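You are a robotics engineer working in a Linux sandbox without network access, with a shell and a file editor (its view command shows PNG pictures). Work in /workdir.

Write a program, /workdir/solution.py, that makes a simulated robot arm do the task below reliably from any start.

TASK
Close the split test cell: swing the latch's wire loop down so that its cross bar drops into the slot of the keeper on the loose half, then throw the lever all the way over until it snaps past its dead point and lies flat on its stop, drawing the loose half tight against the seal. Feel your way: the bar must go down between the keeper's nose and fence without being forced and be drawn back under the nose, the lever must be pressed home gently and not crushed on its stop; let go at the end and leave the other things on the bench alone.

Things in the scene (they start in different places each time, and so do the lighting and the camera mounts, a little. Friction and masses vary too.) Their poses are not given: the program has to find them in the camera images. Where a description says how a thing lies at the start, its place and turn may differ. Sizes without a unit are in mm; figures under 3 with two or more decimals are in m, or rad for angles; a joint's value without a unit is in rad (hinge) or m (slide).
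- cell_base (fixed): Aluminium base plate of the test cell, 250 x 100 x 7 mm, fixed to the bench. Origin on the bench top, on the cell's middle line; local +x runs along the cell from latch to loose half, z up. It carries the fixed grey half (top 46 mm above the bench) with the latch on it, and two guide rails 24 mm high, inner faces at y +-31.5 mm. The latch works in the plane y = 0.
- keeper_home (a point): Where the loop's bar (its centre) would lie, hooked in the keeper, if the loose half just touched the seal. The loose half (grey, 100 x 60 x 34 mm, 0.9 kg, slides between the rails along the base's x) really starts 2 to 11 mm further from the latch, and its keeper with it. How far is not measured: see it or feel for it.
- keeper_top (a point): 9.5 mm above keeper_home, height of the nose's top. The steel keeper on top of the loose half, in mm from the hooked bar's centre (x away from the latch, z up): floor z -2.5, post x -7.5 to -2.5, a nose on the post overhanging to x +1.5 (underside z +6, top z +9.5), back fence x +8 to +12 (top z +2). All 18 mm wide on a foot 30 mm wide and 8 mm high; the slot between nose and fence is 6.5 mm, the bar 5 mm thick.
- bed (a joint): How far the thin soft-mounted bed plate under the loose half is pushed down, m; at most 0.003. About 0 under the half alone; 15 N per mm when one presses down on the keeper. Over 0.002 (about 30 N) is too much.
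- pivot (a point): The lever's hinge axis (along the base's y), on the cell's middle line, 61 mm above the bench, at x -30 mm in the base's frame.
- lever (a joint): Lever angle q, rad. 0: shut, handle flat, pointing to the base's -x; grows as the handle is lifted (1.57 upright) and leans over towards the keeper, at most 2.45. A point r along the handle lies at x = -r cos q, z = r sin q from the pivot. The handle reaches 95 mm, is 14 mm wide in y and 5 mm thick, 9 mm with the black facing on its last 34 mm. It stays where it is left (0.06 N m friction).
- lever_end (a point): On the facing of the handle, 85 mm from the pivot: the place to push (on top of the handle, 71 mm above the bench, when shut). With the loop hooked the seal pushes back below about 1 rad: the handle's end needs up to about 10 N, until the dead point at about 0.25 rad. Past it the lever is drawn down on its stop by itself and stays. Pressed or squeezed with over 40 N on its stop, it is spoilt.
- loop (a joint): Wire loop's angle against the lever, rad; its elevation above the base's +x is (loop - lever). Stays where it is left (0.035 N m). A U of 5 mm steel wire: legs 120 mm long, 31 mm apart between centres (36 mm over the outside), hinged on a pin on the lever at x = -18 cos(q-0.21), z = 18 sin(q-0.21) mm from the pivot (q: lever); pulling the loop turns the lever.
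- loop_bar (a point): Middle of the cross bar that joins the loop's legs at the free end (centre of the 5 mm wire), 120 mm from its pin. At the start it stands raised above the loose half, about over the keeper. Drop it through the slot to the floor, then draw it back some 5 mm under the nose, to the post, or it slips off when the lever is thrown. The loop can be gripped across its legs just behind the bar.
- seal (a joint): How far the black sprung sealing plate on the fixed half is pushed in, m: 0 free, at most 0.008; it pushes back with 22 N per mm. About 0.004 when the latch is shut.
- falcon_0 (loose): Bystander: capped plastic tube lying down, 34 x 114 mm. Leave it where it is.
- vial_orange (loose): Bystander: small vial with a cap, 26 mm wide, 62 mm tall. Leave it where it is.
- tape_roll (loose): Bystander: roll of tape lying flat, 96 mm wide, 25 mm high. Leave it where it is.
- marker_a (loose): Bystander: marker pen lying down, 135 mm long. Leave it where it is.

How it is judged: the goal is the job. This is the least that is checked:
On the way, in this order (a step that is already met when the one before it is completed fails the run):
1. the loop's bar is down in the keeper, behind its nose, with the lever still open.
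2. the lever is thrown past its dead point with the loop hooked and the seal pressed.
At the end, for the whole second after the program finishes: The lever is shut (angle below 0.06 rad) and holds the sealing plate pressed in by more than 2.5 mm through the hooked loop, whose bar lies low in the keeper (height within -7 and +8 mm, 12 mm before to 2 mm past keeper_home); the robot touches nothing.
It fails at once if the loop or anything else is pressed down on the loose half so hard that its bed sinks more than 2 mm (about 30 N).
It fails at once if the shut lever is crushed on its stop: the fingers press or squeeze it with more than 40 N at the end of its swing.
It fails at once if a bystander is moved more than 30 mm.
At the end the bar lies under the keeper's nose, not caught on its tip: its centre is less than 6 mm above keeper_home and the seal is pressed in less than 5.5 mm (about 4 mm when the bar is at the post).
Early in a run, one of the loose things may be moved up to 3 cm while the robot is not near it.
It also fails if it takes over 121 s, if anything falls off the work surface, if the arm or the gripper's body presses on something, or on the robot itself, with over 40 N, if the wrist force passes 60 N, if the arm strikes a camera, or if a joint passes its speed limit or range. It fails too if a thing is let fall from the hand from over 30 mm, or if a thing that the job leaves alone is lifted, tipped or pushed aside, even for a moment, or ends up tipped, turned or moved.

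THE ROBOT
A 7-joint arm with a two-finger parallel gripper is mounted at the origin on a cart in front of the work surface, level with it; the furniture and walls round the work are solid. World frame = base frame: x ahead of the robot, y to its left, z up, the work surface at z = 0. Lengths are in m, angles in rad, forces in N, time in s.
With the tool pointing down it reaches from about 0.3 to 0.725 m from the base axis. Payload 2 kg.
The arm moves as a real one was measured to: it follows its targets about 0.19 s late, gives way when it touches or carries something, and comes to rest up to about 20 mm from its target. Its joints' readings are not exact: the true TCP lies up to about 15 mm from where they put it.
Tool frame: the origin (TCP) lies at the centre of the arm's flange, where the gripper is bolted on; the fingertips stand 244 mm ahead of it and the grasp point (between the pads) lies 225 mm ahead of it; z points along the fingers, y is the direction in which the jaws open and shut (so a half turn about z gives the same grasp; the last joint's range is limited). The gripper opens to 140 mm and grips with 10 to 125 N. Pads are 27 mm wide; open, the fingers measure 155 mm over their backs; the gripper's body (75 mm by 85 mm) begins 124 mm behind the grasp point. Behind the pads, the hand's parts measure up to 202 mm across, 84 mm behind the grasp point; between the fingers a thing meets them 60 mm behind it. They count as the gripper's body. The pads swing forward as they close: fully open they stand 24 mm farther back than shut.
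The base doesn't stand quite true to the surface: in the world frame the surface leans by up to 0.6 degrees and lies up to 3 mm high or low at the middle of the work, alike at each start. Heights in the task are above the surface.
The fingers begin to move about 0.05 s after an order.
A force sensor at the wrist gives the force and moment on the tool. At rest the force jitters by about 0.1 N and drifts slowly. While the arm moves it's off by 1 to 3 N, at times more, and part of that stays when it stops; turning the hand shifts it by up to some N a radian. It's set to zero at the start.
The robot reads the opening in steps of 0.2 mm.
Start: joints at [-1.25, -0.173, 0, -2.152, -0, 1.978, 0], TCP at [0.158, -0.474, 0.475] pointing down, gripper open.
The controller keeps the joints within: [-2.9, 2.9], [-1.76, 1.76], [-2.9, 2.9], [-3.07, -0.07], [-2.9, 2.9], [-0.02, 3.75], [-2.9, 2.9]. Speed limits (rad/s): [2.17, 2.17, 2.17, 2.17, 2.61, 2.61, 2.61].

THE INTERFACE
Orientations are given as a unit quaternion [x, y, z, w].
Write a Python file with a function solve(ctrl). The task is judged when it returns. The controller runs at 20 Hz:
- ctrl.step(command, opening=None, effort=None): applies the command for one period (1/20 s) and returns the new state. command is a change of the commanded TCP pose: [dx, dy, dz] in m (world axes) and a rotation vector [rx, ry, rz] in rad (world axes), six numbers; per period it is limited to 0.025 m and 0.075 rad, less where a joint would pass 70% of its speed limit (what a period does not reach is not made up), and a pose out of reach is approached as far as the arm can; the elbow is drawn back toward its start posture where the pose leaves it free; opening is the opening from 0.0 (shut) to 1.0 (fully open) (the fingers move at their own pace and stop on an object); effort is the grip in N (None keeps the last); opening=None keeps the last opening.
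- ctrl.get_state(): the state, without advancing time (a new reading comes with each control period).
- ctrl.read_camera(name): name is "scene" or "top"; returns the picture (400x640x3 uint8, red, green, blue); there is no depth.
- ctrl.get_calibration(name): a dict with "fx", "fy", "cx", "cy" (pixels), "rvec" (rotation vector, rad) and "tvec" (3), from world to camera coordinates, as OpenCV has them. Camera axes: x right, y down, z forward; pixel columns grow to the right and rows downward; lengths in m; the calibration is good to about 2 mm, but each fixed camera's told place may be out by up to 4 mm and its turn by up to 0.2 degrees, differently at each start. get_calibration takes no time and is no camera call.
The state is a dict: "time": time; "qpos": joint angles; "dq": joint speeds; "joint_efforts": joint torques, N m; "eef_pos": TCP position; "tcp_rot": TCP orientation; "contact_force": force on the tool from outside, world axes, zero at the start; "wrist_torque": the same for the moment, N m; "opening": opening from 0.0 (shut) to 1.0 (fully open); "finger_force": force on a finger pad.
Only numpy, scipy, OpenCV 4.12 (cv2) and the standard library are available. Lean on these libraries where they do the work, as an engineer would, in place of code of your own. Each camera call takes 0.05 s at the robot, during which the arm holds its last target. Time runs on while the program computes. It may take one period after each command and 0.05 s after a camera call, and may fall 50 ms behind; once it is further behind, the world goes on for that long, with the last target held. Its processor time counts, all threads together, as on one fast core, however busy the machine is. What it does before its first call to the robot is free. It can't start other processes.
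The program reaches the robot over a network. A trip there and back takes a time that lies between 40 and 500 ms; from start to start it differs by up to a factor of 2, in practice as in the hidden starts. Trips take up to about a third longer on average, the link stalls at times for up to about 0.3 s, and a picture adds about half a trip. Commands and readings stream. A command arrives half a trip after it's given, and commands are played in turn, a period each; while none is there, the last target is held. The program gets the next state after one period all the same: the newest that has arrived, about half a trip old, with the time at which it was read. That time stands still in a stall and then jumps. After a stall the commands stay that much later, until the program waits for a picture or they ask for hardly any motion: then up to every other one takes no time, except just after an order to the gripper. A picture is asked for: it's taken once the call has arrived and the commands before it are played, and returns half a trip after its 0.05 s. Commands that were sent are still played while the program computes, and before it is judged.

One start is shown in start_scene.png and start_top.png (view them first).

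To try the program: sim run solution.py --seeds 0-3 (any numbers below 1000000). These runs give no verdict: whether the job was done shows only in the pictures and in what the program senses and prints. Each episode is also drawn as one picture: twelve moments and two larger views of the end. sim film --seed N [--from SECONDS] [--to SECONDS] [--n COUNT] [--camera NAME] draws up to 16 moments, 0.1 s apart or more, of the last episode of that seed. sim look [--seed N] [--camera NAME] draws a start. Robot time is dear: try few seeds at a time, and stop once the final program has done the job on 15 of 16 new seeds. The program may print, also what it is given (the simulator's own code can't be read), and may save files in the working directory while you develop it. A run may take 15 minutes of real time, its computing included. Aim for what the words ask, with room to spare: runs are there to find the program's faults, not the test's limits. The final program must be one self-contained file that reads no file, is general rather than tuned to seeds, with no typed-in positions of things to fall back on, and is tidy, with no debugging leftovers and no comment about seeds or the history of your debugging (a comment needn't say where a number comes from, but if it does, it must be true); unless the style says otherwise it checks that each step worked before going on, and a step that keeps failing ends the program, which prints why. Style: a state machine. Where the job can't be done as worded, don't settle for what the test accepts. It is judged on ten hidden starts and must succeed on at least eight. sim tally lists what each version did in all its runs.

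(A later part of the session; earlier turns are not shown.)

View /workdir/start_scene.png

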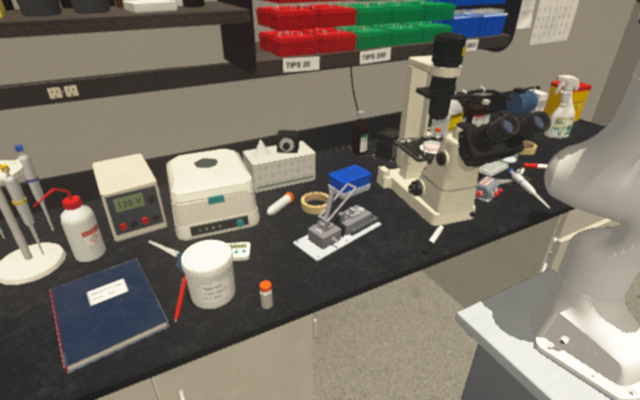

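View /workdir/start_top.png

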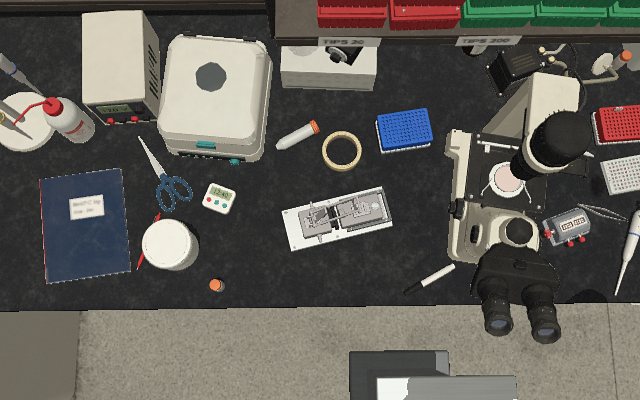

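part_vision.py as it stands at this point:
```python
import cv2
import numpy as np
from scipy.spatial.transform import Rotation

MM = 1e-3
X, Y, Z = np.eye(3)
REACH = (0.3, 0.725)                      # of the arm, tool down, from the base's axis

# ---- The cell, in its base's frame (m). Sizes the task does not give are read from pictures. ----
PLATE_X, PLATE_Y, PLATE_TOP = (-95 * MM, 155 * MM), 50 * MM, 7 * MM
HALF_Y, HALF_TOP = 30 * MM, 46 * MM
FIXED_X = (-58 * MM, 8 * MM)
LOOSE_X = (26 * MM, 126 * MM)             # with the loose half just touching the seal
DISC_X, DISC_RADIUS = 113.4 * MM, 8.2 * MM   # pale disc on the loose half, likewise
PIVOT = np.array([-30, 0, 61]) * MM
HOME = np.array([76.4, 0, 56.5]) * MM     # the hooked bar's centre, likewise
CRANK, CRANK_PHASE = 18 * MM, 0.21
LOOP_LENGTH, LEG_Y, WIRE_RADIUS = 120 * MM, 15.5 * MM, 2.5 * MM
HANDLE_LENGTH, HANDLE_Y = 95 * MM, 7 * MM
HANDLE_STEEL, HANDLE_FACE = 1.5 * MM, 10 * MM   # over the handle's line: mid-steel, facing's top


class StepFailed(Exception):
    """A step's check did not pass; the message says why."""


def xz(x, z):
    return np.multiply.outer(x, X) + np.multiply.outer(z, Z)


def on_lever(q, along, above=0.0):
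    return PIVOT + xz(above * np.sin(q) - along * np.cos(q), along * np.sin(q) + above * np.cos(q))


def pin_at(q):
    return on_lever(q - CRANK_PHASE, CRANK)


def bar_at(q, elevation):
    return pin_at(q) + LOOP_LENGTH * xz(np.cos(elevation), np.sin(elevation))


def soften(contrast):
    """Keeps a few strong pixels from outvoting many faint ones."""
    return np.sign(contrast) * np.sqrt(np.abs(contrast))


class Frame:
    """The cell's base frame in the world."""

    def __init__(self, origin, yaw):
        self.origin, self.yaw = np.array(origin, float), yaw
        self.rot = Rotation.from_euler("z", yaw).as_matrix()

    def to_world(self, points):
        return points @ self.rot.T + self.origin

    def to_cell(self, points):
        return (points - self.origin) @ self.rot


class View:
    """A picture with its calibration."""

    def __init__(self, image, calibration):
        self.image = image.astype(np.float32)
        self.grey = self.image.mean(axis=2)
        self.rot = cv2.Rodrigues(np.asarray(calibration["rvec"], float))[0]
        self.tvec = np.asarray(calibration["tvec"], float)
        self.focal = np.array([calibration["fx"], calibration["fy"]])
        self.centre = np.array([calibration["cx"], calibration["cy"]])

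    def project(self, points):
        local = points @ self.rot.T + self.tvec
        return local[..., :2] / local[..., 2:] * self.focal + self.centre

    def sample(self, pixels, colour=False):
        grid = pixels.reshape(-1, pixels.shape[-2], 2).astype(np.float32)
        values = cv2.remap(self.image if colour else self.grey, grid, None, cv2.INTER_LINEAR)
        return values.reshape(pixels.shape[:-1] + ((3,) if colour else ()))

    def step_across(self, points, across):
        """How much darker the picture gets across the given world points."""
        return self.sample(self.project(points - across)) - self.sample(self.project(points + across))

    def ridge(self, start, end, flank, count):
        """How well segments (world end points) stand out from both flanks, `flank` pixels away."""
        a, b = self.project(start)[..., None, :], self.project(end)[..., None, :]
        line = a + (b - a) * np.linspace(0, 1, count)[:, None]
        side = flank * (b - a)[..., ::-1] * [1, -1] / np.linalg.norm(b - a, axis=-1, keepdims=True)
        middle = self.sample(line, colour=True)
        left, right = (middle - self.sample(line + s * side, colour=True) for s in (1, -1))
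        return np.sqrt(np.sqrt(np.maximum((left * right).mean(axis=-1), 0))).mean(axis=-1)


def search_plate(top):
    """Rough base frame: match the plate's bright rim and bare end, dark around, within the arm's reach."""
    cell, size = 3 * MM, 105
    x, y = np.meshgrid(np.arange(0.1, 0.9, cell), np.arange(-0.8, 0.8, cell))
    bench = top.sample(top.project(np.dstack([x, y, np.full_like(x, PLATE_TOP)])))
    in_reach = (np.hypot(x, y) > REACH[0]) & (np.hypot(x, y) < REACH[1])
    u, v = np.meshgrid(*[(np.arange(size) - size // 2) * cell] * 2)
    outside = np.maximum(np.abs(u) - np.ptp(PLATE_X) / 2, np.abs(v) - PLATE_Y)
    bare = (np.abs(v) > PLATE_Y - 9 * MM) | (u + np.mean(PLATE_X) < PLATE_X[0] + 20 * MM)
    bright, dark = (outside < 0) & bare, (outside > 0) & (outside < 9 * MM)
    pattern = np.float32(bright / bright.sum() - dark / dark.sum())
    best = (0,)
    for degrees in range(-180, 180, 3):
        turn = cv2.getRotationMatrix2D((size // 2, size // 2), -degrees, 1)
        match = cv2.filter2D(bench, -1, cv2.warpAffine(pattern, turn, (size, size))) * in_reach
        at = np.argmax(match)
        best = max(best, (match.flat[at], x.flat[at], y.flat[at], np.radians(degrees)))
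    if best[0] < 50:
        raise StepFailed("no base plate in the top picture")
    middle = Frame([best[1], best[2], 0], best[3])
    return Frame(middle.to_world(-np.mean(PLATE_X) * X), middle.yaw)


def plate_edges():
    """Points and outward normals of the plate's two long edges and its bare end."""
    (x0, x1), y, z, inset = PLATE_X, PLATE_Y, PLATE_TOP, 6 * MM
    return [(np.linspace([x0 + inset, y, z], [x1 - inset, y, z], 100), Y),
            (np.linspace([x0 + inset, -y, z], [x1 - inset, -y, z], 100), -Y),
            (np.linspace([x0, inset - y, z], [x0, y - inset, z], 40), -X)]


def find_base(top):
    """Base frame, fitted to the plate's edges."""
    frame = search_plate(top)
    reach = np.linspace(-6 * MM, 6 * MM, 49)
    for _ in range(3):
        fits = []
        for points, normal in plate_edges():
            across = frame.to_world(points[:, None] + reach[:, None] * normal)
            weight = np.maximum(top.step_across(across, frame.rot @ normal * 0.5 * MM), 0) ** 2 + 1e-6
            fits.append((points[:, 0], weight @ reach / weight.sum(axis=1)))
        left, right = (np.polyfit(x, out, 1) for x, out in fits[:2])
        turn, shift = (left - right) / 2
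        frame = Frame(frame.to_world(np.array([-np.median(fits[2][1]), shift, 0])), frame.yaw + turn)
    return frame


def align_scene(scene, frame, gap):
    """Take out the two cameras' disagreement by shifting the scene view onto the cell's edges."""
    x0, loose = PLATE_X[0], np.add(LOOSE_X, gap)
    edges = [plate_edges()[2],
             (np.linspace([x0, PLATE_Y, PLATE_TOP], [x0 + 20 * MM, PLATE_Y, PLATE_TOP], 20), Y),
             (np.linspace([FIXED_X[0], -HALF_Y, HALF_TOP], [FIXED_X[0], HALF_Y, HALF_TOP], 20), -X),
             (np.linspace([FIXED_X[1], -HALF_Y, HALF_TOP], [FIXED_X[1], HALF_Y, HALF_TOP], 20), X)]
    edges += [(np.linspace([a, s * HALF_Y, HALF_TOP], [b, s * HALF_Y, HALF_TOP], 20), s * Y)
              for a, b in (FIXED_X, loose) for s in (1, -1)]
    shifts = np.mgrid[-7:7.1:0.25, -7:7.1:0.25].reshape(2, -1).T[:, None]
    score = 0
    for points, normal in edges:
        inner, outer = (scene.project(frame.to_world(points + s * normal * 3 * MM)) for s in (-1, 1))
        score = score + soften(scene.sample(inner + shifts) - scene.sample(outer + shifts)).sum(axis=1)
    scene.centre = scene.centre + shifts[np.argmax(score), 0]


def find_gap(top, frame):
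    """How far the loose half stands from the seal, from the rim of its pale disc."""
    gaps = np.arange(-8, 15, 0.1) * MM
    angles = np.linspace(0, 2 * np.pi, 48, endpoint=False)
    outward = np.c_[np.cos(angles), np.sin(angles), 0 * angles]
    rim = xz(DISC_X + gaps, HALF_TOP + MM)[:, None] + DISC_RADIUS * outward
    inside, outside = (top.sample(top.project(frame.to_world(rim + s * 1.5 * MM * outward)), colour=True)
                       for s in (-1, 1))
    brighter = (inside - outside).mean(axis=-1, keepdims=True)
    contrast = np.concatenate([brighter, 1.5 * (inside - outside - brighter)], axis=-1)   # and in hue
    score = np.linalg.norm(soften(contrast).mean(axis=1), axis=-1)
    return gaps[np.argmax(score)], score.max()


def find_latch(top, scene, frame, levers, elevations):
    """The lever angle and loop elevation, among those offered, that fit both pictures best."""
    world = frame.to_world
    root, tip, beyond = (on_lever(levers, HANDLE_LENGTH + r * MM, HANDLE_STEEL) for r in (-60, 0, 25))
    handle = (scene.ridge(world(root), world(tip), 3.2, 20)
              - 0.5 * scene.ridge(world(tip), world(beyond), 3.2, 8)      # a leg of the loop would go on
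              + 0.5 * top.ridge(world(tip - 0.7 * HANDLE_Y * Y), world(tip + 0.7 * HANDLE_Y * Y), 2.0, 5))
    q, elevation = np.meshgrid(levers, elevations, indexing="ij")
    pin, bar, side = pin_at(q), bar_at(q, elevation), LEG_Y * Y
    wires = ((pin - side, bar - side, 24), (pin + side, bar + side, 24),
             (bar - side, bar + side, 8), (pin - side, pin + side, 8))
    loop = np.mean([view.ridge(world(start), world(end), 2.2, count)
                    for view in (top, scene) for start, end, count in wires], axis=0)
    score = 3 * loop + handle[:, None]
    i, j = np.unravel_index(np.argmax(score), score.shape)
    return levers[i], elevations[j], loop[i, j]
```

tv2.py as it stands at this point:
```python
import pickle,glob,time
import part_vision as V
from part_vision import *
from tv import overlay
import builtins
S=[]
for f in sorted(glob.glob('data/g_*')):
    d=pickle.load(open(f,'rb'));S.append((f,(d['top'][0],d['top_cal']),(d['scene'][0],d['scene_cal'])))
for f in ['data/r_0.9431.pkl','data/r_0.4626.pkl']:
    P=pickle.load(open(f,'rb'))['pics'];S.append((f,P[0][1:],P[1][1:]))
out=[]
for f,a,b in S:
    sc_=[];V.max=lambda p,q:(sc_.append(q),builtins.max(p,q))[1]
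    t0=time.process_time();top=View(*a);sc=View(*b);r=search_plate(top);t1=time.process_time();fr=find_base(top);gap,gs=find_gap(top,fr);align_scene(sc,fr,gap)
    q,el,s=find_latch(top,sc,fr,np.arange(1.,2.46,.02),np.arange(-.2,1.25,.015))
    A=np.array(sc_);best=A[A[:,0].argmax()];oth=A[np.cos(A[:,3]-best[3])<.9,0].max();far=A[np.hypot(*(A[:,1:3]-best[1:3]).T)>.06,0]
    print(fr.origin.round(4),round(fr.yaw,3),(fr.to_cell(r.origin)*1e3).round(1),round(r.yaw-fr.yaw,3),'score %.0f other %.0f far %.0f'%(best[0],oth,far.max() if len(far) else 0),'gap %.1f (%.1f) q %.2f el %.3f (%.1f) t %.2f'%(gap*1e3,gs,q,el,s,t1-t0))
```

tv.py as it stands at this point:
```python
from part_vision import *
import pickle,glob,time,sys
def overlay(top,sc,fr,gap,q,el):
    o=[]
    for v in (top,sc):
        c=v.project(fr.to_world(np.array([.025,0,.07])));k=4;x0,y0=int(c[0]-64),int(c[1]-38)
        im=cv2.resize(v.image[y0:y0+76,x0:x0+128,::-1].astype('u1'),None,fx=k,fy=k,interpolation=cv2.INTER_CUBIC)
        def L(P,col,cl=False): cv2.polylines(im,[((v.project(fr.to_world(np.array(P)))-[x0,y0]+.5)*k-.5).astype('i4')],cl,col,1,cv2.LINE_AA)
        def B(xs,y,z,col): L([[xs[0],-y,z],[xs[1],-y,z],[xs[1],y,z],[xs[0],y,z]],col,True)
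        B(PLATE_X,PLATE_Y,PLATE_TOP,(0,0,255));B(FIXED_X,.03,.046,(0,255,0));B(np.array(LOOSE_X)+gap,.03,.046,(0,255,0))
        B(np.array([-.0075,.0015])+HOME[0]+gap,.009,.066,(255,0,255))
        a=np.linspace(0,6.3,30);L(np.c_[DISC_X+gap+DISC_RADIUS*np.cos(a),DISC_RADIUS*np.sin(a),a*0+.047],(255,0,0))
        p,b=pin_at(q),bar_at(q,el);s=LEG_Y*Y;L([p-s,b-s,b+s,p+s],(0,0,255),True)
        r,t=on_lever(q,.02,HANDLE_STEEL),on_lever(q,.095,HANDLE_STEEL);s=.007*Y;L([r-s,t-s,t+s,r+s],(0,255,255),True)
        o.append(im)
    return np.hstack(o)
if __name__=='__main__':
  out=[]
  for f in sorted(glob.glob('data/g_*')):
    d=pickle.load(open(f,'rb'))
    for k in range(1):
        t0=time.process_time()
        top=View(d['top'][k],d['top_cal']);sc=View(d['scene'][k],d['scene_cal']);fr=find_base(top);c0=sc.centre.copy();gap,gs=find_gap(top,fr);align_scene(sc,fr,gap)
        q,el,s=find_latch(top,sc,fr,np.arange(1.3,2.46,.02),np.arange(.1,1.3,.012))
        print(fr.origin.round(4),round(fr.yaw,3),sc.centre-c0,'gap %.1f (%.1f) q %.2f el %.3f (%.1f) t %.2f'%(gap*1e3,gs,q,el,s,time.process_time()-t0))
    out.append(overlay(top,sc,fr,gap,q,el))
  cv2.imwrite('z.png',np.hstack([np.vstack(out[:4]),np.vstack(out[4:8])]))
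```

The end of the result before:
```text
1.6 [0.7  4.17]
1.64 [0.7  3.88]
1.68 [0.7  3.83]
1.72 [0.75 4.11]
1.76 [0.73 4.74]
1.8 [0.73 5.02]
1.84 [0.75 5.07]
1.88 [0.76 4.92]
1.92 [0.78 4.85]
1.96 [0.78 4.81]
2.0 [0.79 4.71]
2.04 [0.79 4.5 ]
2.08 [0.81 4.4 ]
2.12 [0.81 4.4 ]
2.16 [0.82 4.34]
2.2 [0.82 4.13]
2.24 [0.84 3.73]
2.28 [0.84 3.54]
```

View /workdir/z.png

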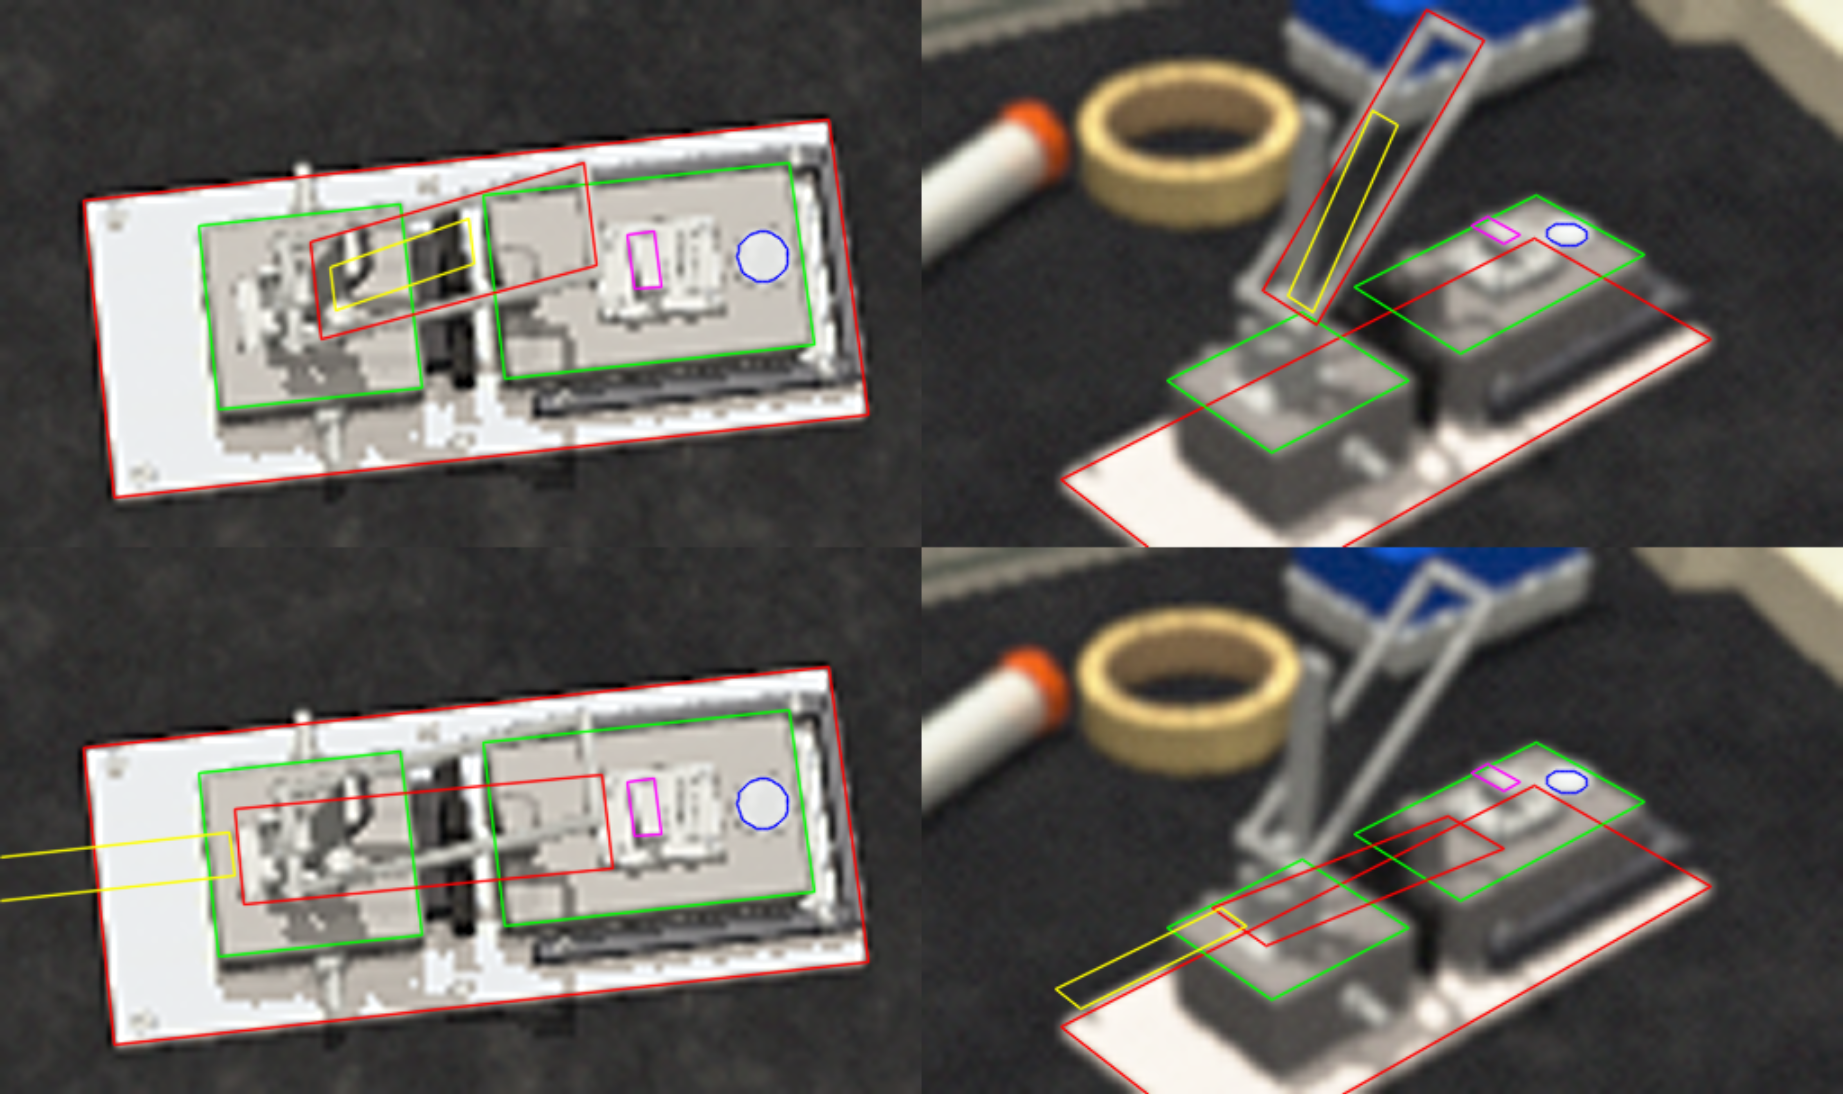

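```bash
cd /workdir; cat > grab2.py <<'E'
import pickle
def solve(ctrl):
    P=[(n,ctrl.read_camera(n),ctrl.get_calibration(n)) for n in ("top","scene")]
    pickle.dump(dict(pics=P),open('/workdir/data/h_%.5f.pkl'%P[0][2]['tvec'][0],'wb'))
E
sim run grab2.py --seeds 100-121 | grep -c ran
python3 - <<'E'
def rep(a,b):
    global s
    assert s.count(a)==1,a
    s=s.replace(a,b)
s=open('part_vision.py').read()
rep("        return np.sqrt(np.sqrt(np.maximum((left * right).mean(axis=-1), 0))).mean(axis=-1)",
"        steel = np.clip((middle.min(axis=-1) - self.dark) / 30, 0, 1)     # neither bench-dark nor coloured\n        return (steel * np.maximum((left * right).mean(axis=-1), 0) ** 0.25).mean(axis=-1)")
rep("How well segments (world end points) stand out","How well steel segments (world end points) stand out")
rep("        self.rot = cv2.Rod","        self.dark = np.percentile(self.grey, 20)\n        self.rot = cv2.Rod")
rep('''    handle = (scene.ridge(world(root), world(tip), 3.2, 20)
              - 0.5 * scene.ridge(world(tip), world(beyond), 3.2, 8)      # a leg of the loop would go on
              + 0.5 * top.ridge(world(tip - 0.7 * HANDLE_Y * Y), world(tip + 0.7 * HANDLE_Y * Y), 2.0, 5))
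''','''    across = np.outer(np.linspace(-0.7, 0.7, 5), HANDLE_Y * Y)
    steel, facing = (top.sample(top.project(world(on_lever(levers, HANDLE_LENGTH, above)[:, None] + across)))
                     for above in (HANDLE_STEEL, HANDLE_FACE - 2.5 * MM))
    handle = (scene.ridge(world(root), world(tip), 3.2, 20)
              - 0.5 * scene.ridge(world(tip), world(beyond), 3.2, 8)      # a leg of the loop would go on
              + 0.25 * soften(steel - facing).mean(axis=1))               # its bright end, then black
''')
rep("score = 3 * loop","score = 4 * loop")
rep("u + np.mean(PLATE_X) < PLATE_X[0] + 20 * MM)","along < FIXED_X[0] - 8 * MM)")
rep("    bare = (","    along = u + np.mean(PLATE_X)\n    seal = (along > FIXED_X[1]) & (along < LOOSE_X[0]) & (np.abs(v) < HALF_Y - 8 * MM)\n    bare = (")
rep("(outside > 0) & (outside < 9 * MM)","(outside > 0) & (outside < 9 * MM) | seal")
rep("match the plate's bright rim and bare end, dark around, within the arm's reach.","match the plate's bright rim and bare end, the black seal and the dark bench.")
open('part_vision.py','w').write(s)
s=open('tv2.py').read()
rep("['data/r_0.9431.pkl','data/r_0.4626.pkl']","['data/r_0.9431.pkl','data/r_0.4626.pkl']+sorted(glob.glob('data/h_*'))")
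s+='''    out.append(overlay(top,sc,fr,gap,q,el))
for n,o in (('z.png',out[:12]),('z2.png',out[12:24]),('z3.png',out[24:32])): cv2.imwrite(n,np.hstack([np.vstack(o[::2]),np.vstack(o[1::2])]))
'''
open('tv2.py','w').write(s)
E
python3 tv2.py
```

View /workdir/z.png

View /workdir/z2.png

View /workdir/z3.png

```text
22
[0.5072 0.1873 0.    ] -1.259 [ 1.9 -0.   0. ] 0.002 score 139 other 116 far 64 gap 4.8 (8.1) q 1.90 el 0.445 (4.7) t 2.06
[0.5552 0.2346 0.    ] -1.913 [ 1.7 -1.5  0. ] 0.028 score 141 other 105 far 79 gap 9.8 (7.4) q 1.88 el 0.715 (5.9) t 2.01
[0.5618 0.2203 0.    ] -1.514 [0.4 1.6 0. ] -0.005 score 147 other 116 far 72 gap 2.5 (3.8) q 1.94 el 0.445 (4.6) t 1.77
[0.4897 0.3049 0.    ] -1.859 [-0.8 -1.2  0. ] 0.026 score 138 other 101 far 67 gap 9.1 (8.0) q 1.82 el 0.715 (6.6) t 1.78
[0.4494 0.2612 0.    ] -1.869 [0.1 1.9 0. ] -0.016 score 149 other 122 far 72 gap 7.3 (6.5) q 2.00 el 0.520 (6.2) t 1.92
[0.5441 0.2055 0.    ] -1.724 [ 1.1 -1.2  0. ] -0.004 score 148 other 121 far 76 gap 2.7 (7.7) q 1.74 el 0.880 (4.9) t 1.59
[0.5168 0.1977 0.    ] -1.763 [-0.7  0.3  0. ] -0.017 score 152 other 121 far 77 gap 5.6 (5.7) q 1.98 el 0.505 (5.2) t 1.51
[0.5091 0.275  0.    ] -1.658 [1.  2.1 0. ] -0.017 score 128 other 100 far 66 gap 11.5 (6.0) q 1.94 el 0.445 (5.5) t 1.84
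[0.4908 0.2775 0.    ] -1.379 [ 0.9 -1.3  0. ] 0.018 score 149 other 120 far 68 gap 8.8 (6.9) q 1.84 el 0.745 (5.1) t 1.93
[0.4626 0.3058 0.    ] -1.371 [-0.5  0.2  0. ] 0.01 score 157 other 126 far 81 gap 10.5 (6.0) q 1.76 el 0.715 (5.4) t 1.93
[0.5052 0.1884 0.    ] -1.408 [1.9 0.8 0. ] -0.006 score 150 other 122 far 68 gap 6.5 (7.5) q 1.78 el 0.805 (5.4) t 1.77
[0.4937 0.2074 0.    ] -1.259 [ 0.6 -1.2  0. ] 0.003 score 137 other 115 far 70 gap 6.7 (7.0) q 1.82 el 0.655 (5.1) t 2.21
[0.5082 0.2602 0.    ] -1.57 [ 1.2 -0.2  0. ] -0.0 score 147 other 110 far 67 gap 4.6 (6.8) q 1.76 el 0.715 (5.6) t 2.30
[0.4678 0.2744 0.    ] -1.463 [0.7 1.  0. ] -0.003 score 155 other 124 far 80 gap 7.1 (4.4) q 2.02 el 0.520 (5.2) t 2.28
[0.4846 0.2319 0.    ] -1.508 [-0.1  0.8  0. ] -0.011 score 154 other 123 far 76 gap 4.7 (7.4) q 2.00 el 0.400 (5.5) t 2.31
[0.4809 0.2586 0.    ] -1.597 [-0.4  0.1  0. ] 0.026 score 127 other 92 far 75 gap 10.8 (7.0) q 1.80 el 0.505 (6.2) t 2.03
[0.4685 0.2316 0.    ] -1.497 [-0.2  1.9  0. ] -0.022 score 137 other 110 far 72 gap 6.1 (5.1) q 1.84 el 0.820 (4.9) t 1.42
[0.5679 0.2172 0.    ] -1.773 [0.8 0.5 0. ] -0.008 score 148 other 116 far 78 gap 7.0 (7.1) q 2.06 el 0.775 (5.2) t 1.74
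[0.5341 0.1943 0.    ] -1.909 [ 0.4 -1.8  0. ] 0.024 score 135 other 102 far 67 gap 3.6 (7.8) q 1.82 el 0.730 (5.1) t 1.48
[0.4788 0.2417 0.    ] -1.32 [1.8 0.  0. ] 0.011 score 155 other 122 far 77 gap 9.6 (7.1) q 1.94 el 0.535 (6.0) t 2.06
[0.4573 0.2268 0.    ] -1.429 [ 0.9 -2.1  0. ] 0.016 score 143 other 121 far 75 gap 7.7 (6.6) q 1.98 el 0.370 (6.4) t 2.18
[0.5239 0.2614 0.    ] -1.677 [-0.4 -0.8  0. ] 0.001 score 158 other 121 far 75 gap 4.5 (7.3) q 1.96 el 0.685 (5.5) t 2.19
[0.5574 0.2057 0.    ] -1.687 [ 1.  -1.2  0. ] 0.012 score 153 other 119 far 85 gap 8.2 (6.9) q 1.88 el 0.745 (5.2) t 2.23
[0.4855 0.2557 0.    ] -1.672 [-0.3  1.6  0. ] -0.004 score 111 other 83 far 63 gap 7.0 (8.5) q 1.92 el 0.745 (5.0) t 2.31
[0.4617 0.2435 0.    ] -1.349 [0.3 1.  0. ] -0.012 score 141 other 112 far 65 gap 2.9 (6.2) q 1.78 el 0.670 (4.6) t 1.54
[0.5452 0.1926 0.    ] -1.833 [0.5 0.7 0. ] 0.001 score 155 other 123 far 71 gap 5.6 (5.9) q 1.90 el 0.655 (4.6) t 1.53
[0.6022 0.3032 0.    ] -1.823 [0.  0.6 0. ] -0.009 score 156 other 119 far 78 gap 9.2 (4.8) q 1.88 el 0.730 (5.3) t 1.42
[0.4789 0.1843 0.    ] -1.463 [ 0.3 -1.1  0. ] -0.003 score 130 other 96 far 69 gap 8.7 (8.4) q 1.82 el 0.595 (4.7) t 2.22
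[0.482  0.2328 0.    ] -1.892 [-0.5 -0.9  0. ] 0.007 score 135 other 101 far 77 gap 11.0 (8.0) q 1.92 el 0.460 (5.8) t 2.34
[0.4845 0.2182 0.    ] -1.57 [ 1.2 -0.5  0. ] -0.0 score 165 other 136 far 72 gap 6.0 (5.9) q 1.92 el 0.505 (5.3) t 2.22
[0.4776 0.2504 0.    ] -1.713 [ 0.9 -0.8  0. ] -0.015 score 129 other 95 far 61 gap 9.1 (7.2) q 2.04 el 0.385 (5.3) t 2.31
[0.5511 0.2416 0.    ] -1.517 [0.6 0.3 0. ] -0.002 score 134 other 103 far 70 gap 7.9 (7.2) q 1.80 el 0.550 (4.8) t 2.16
```

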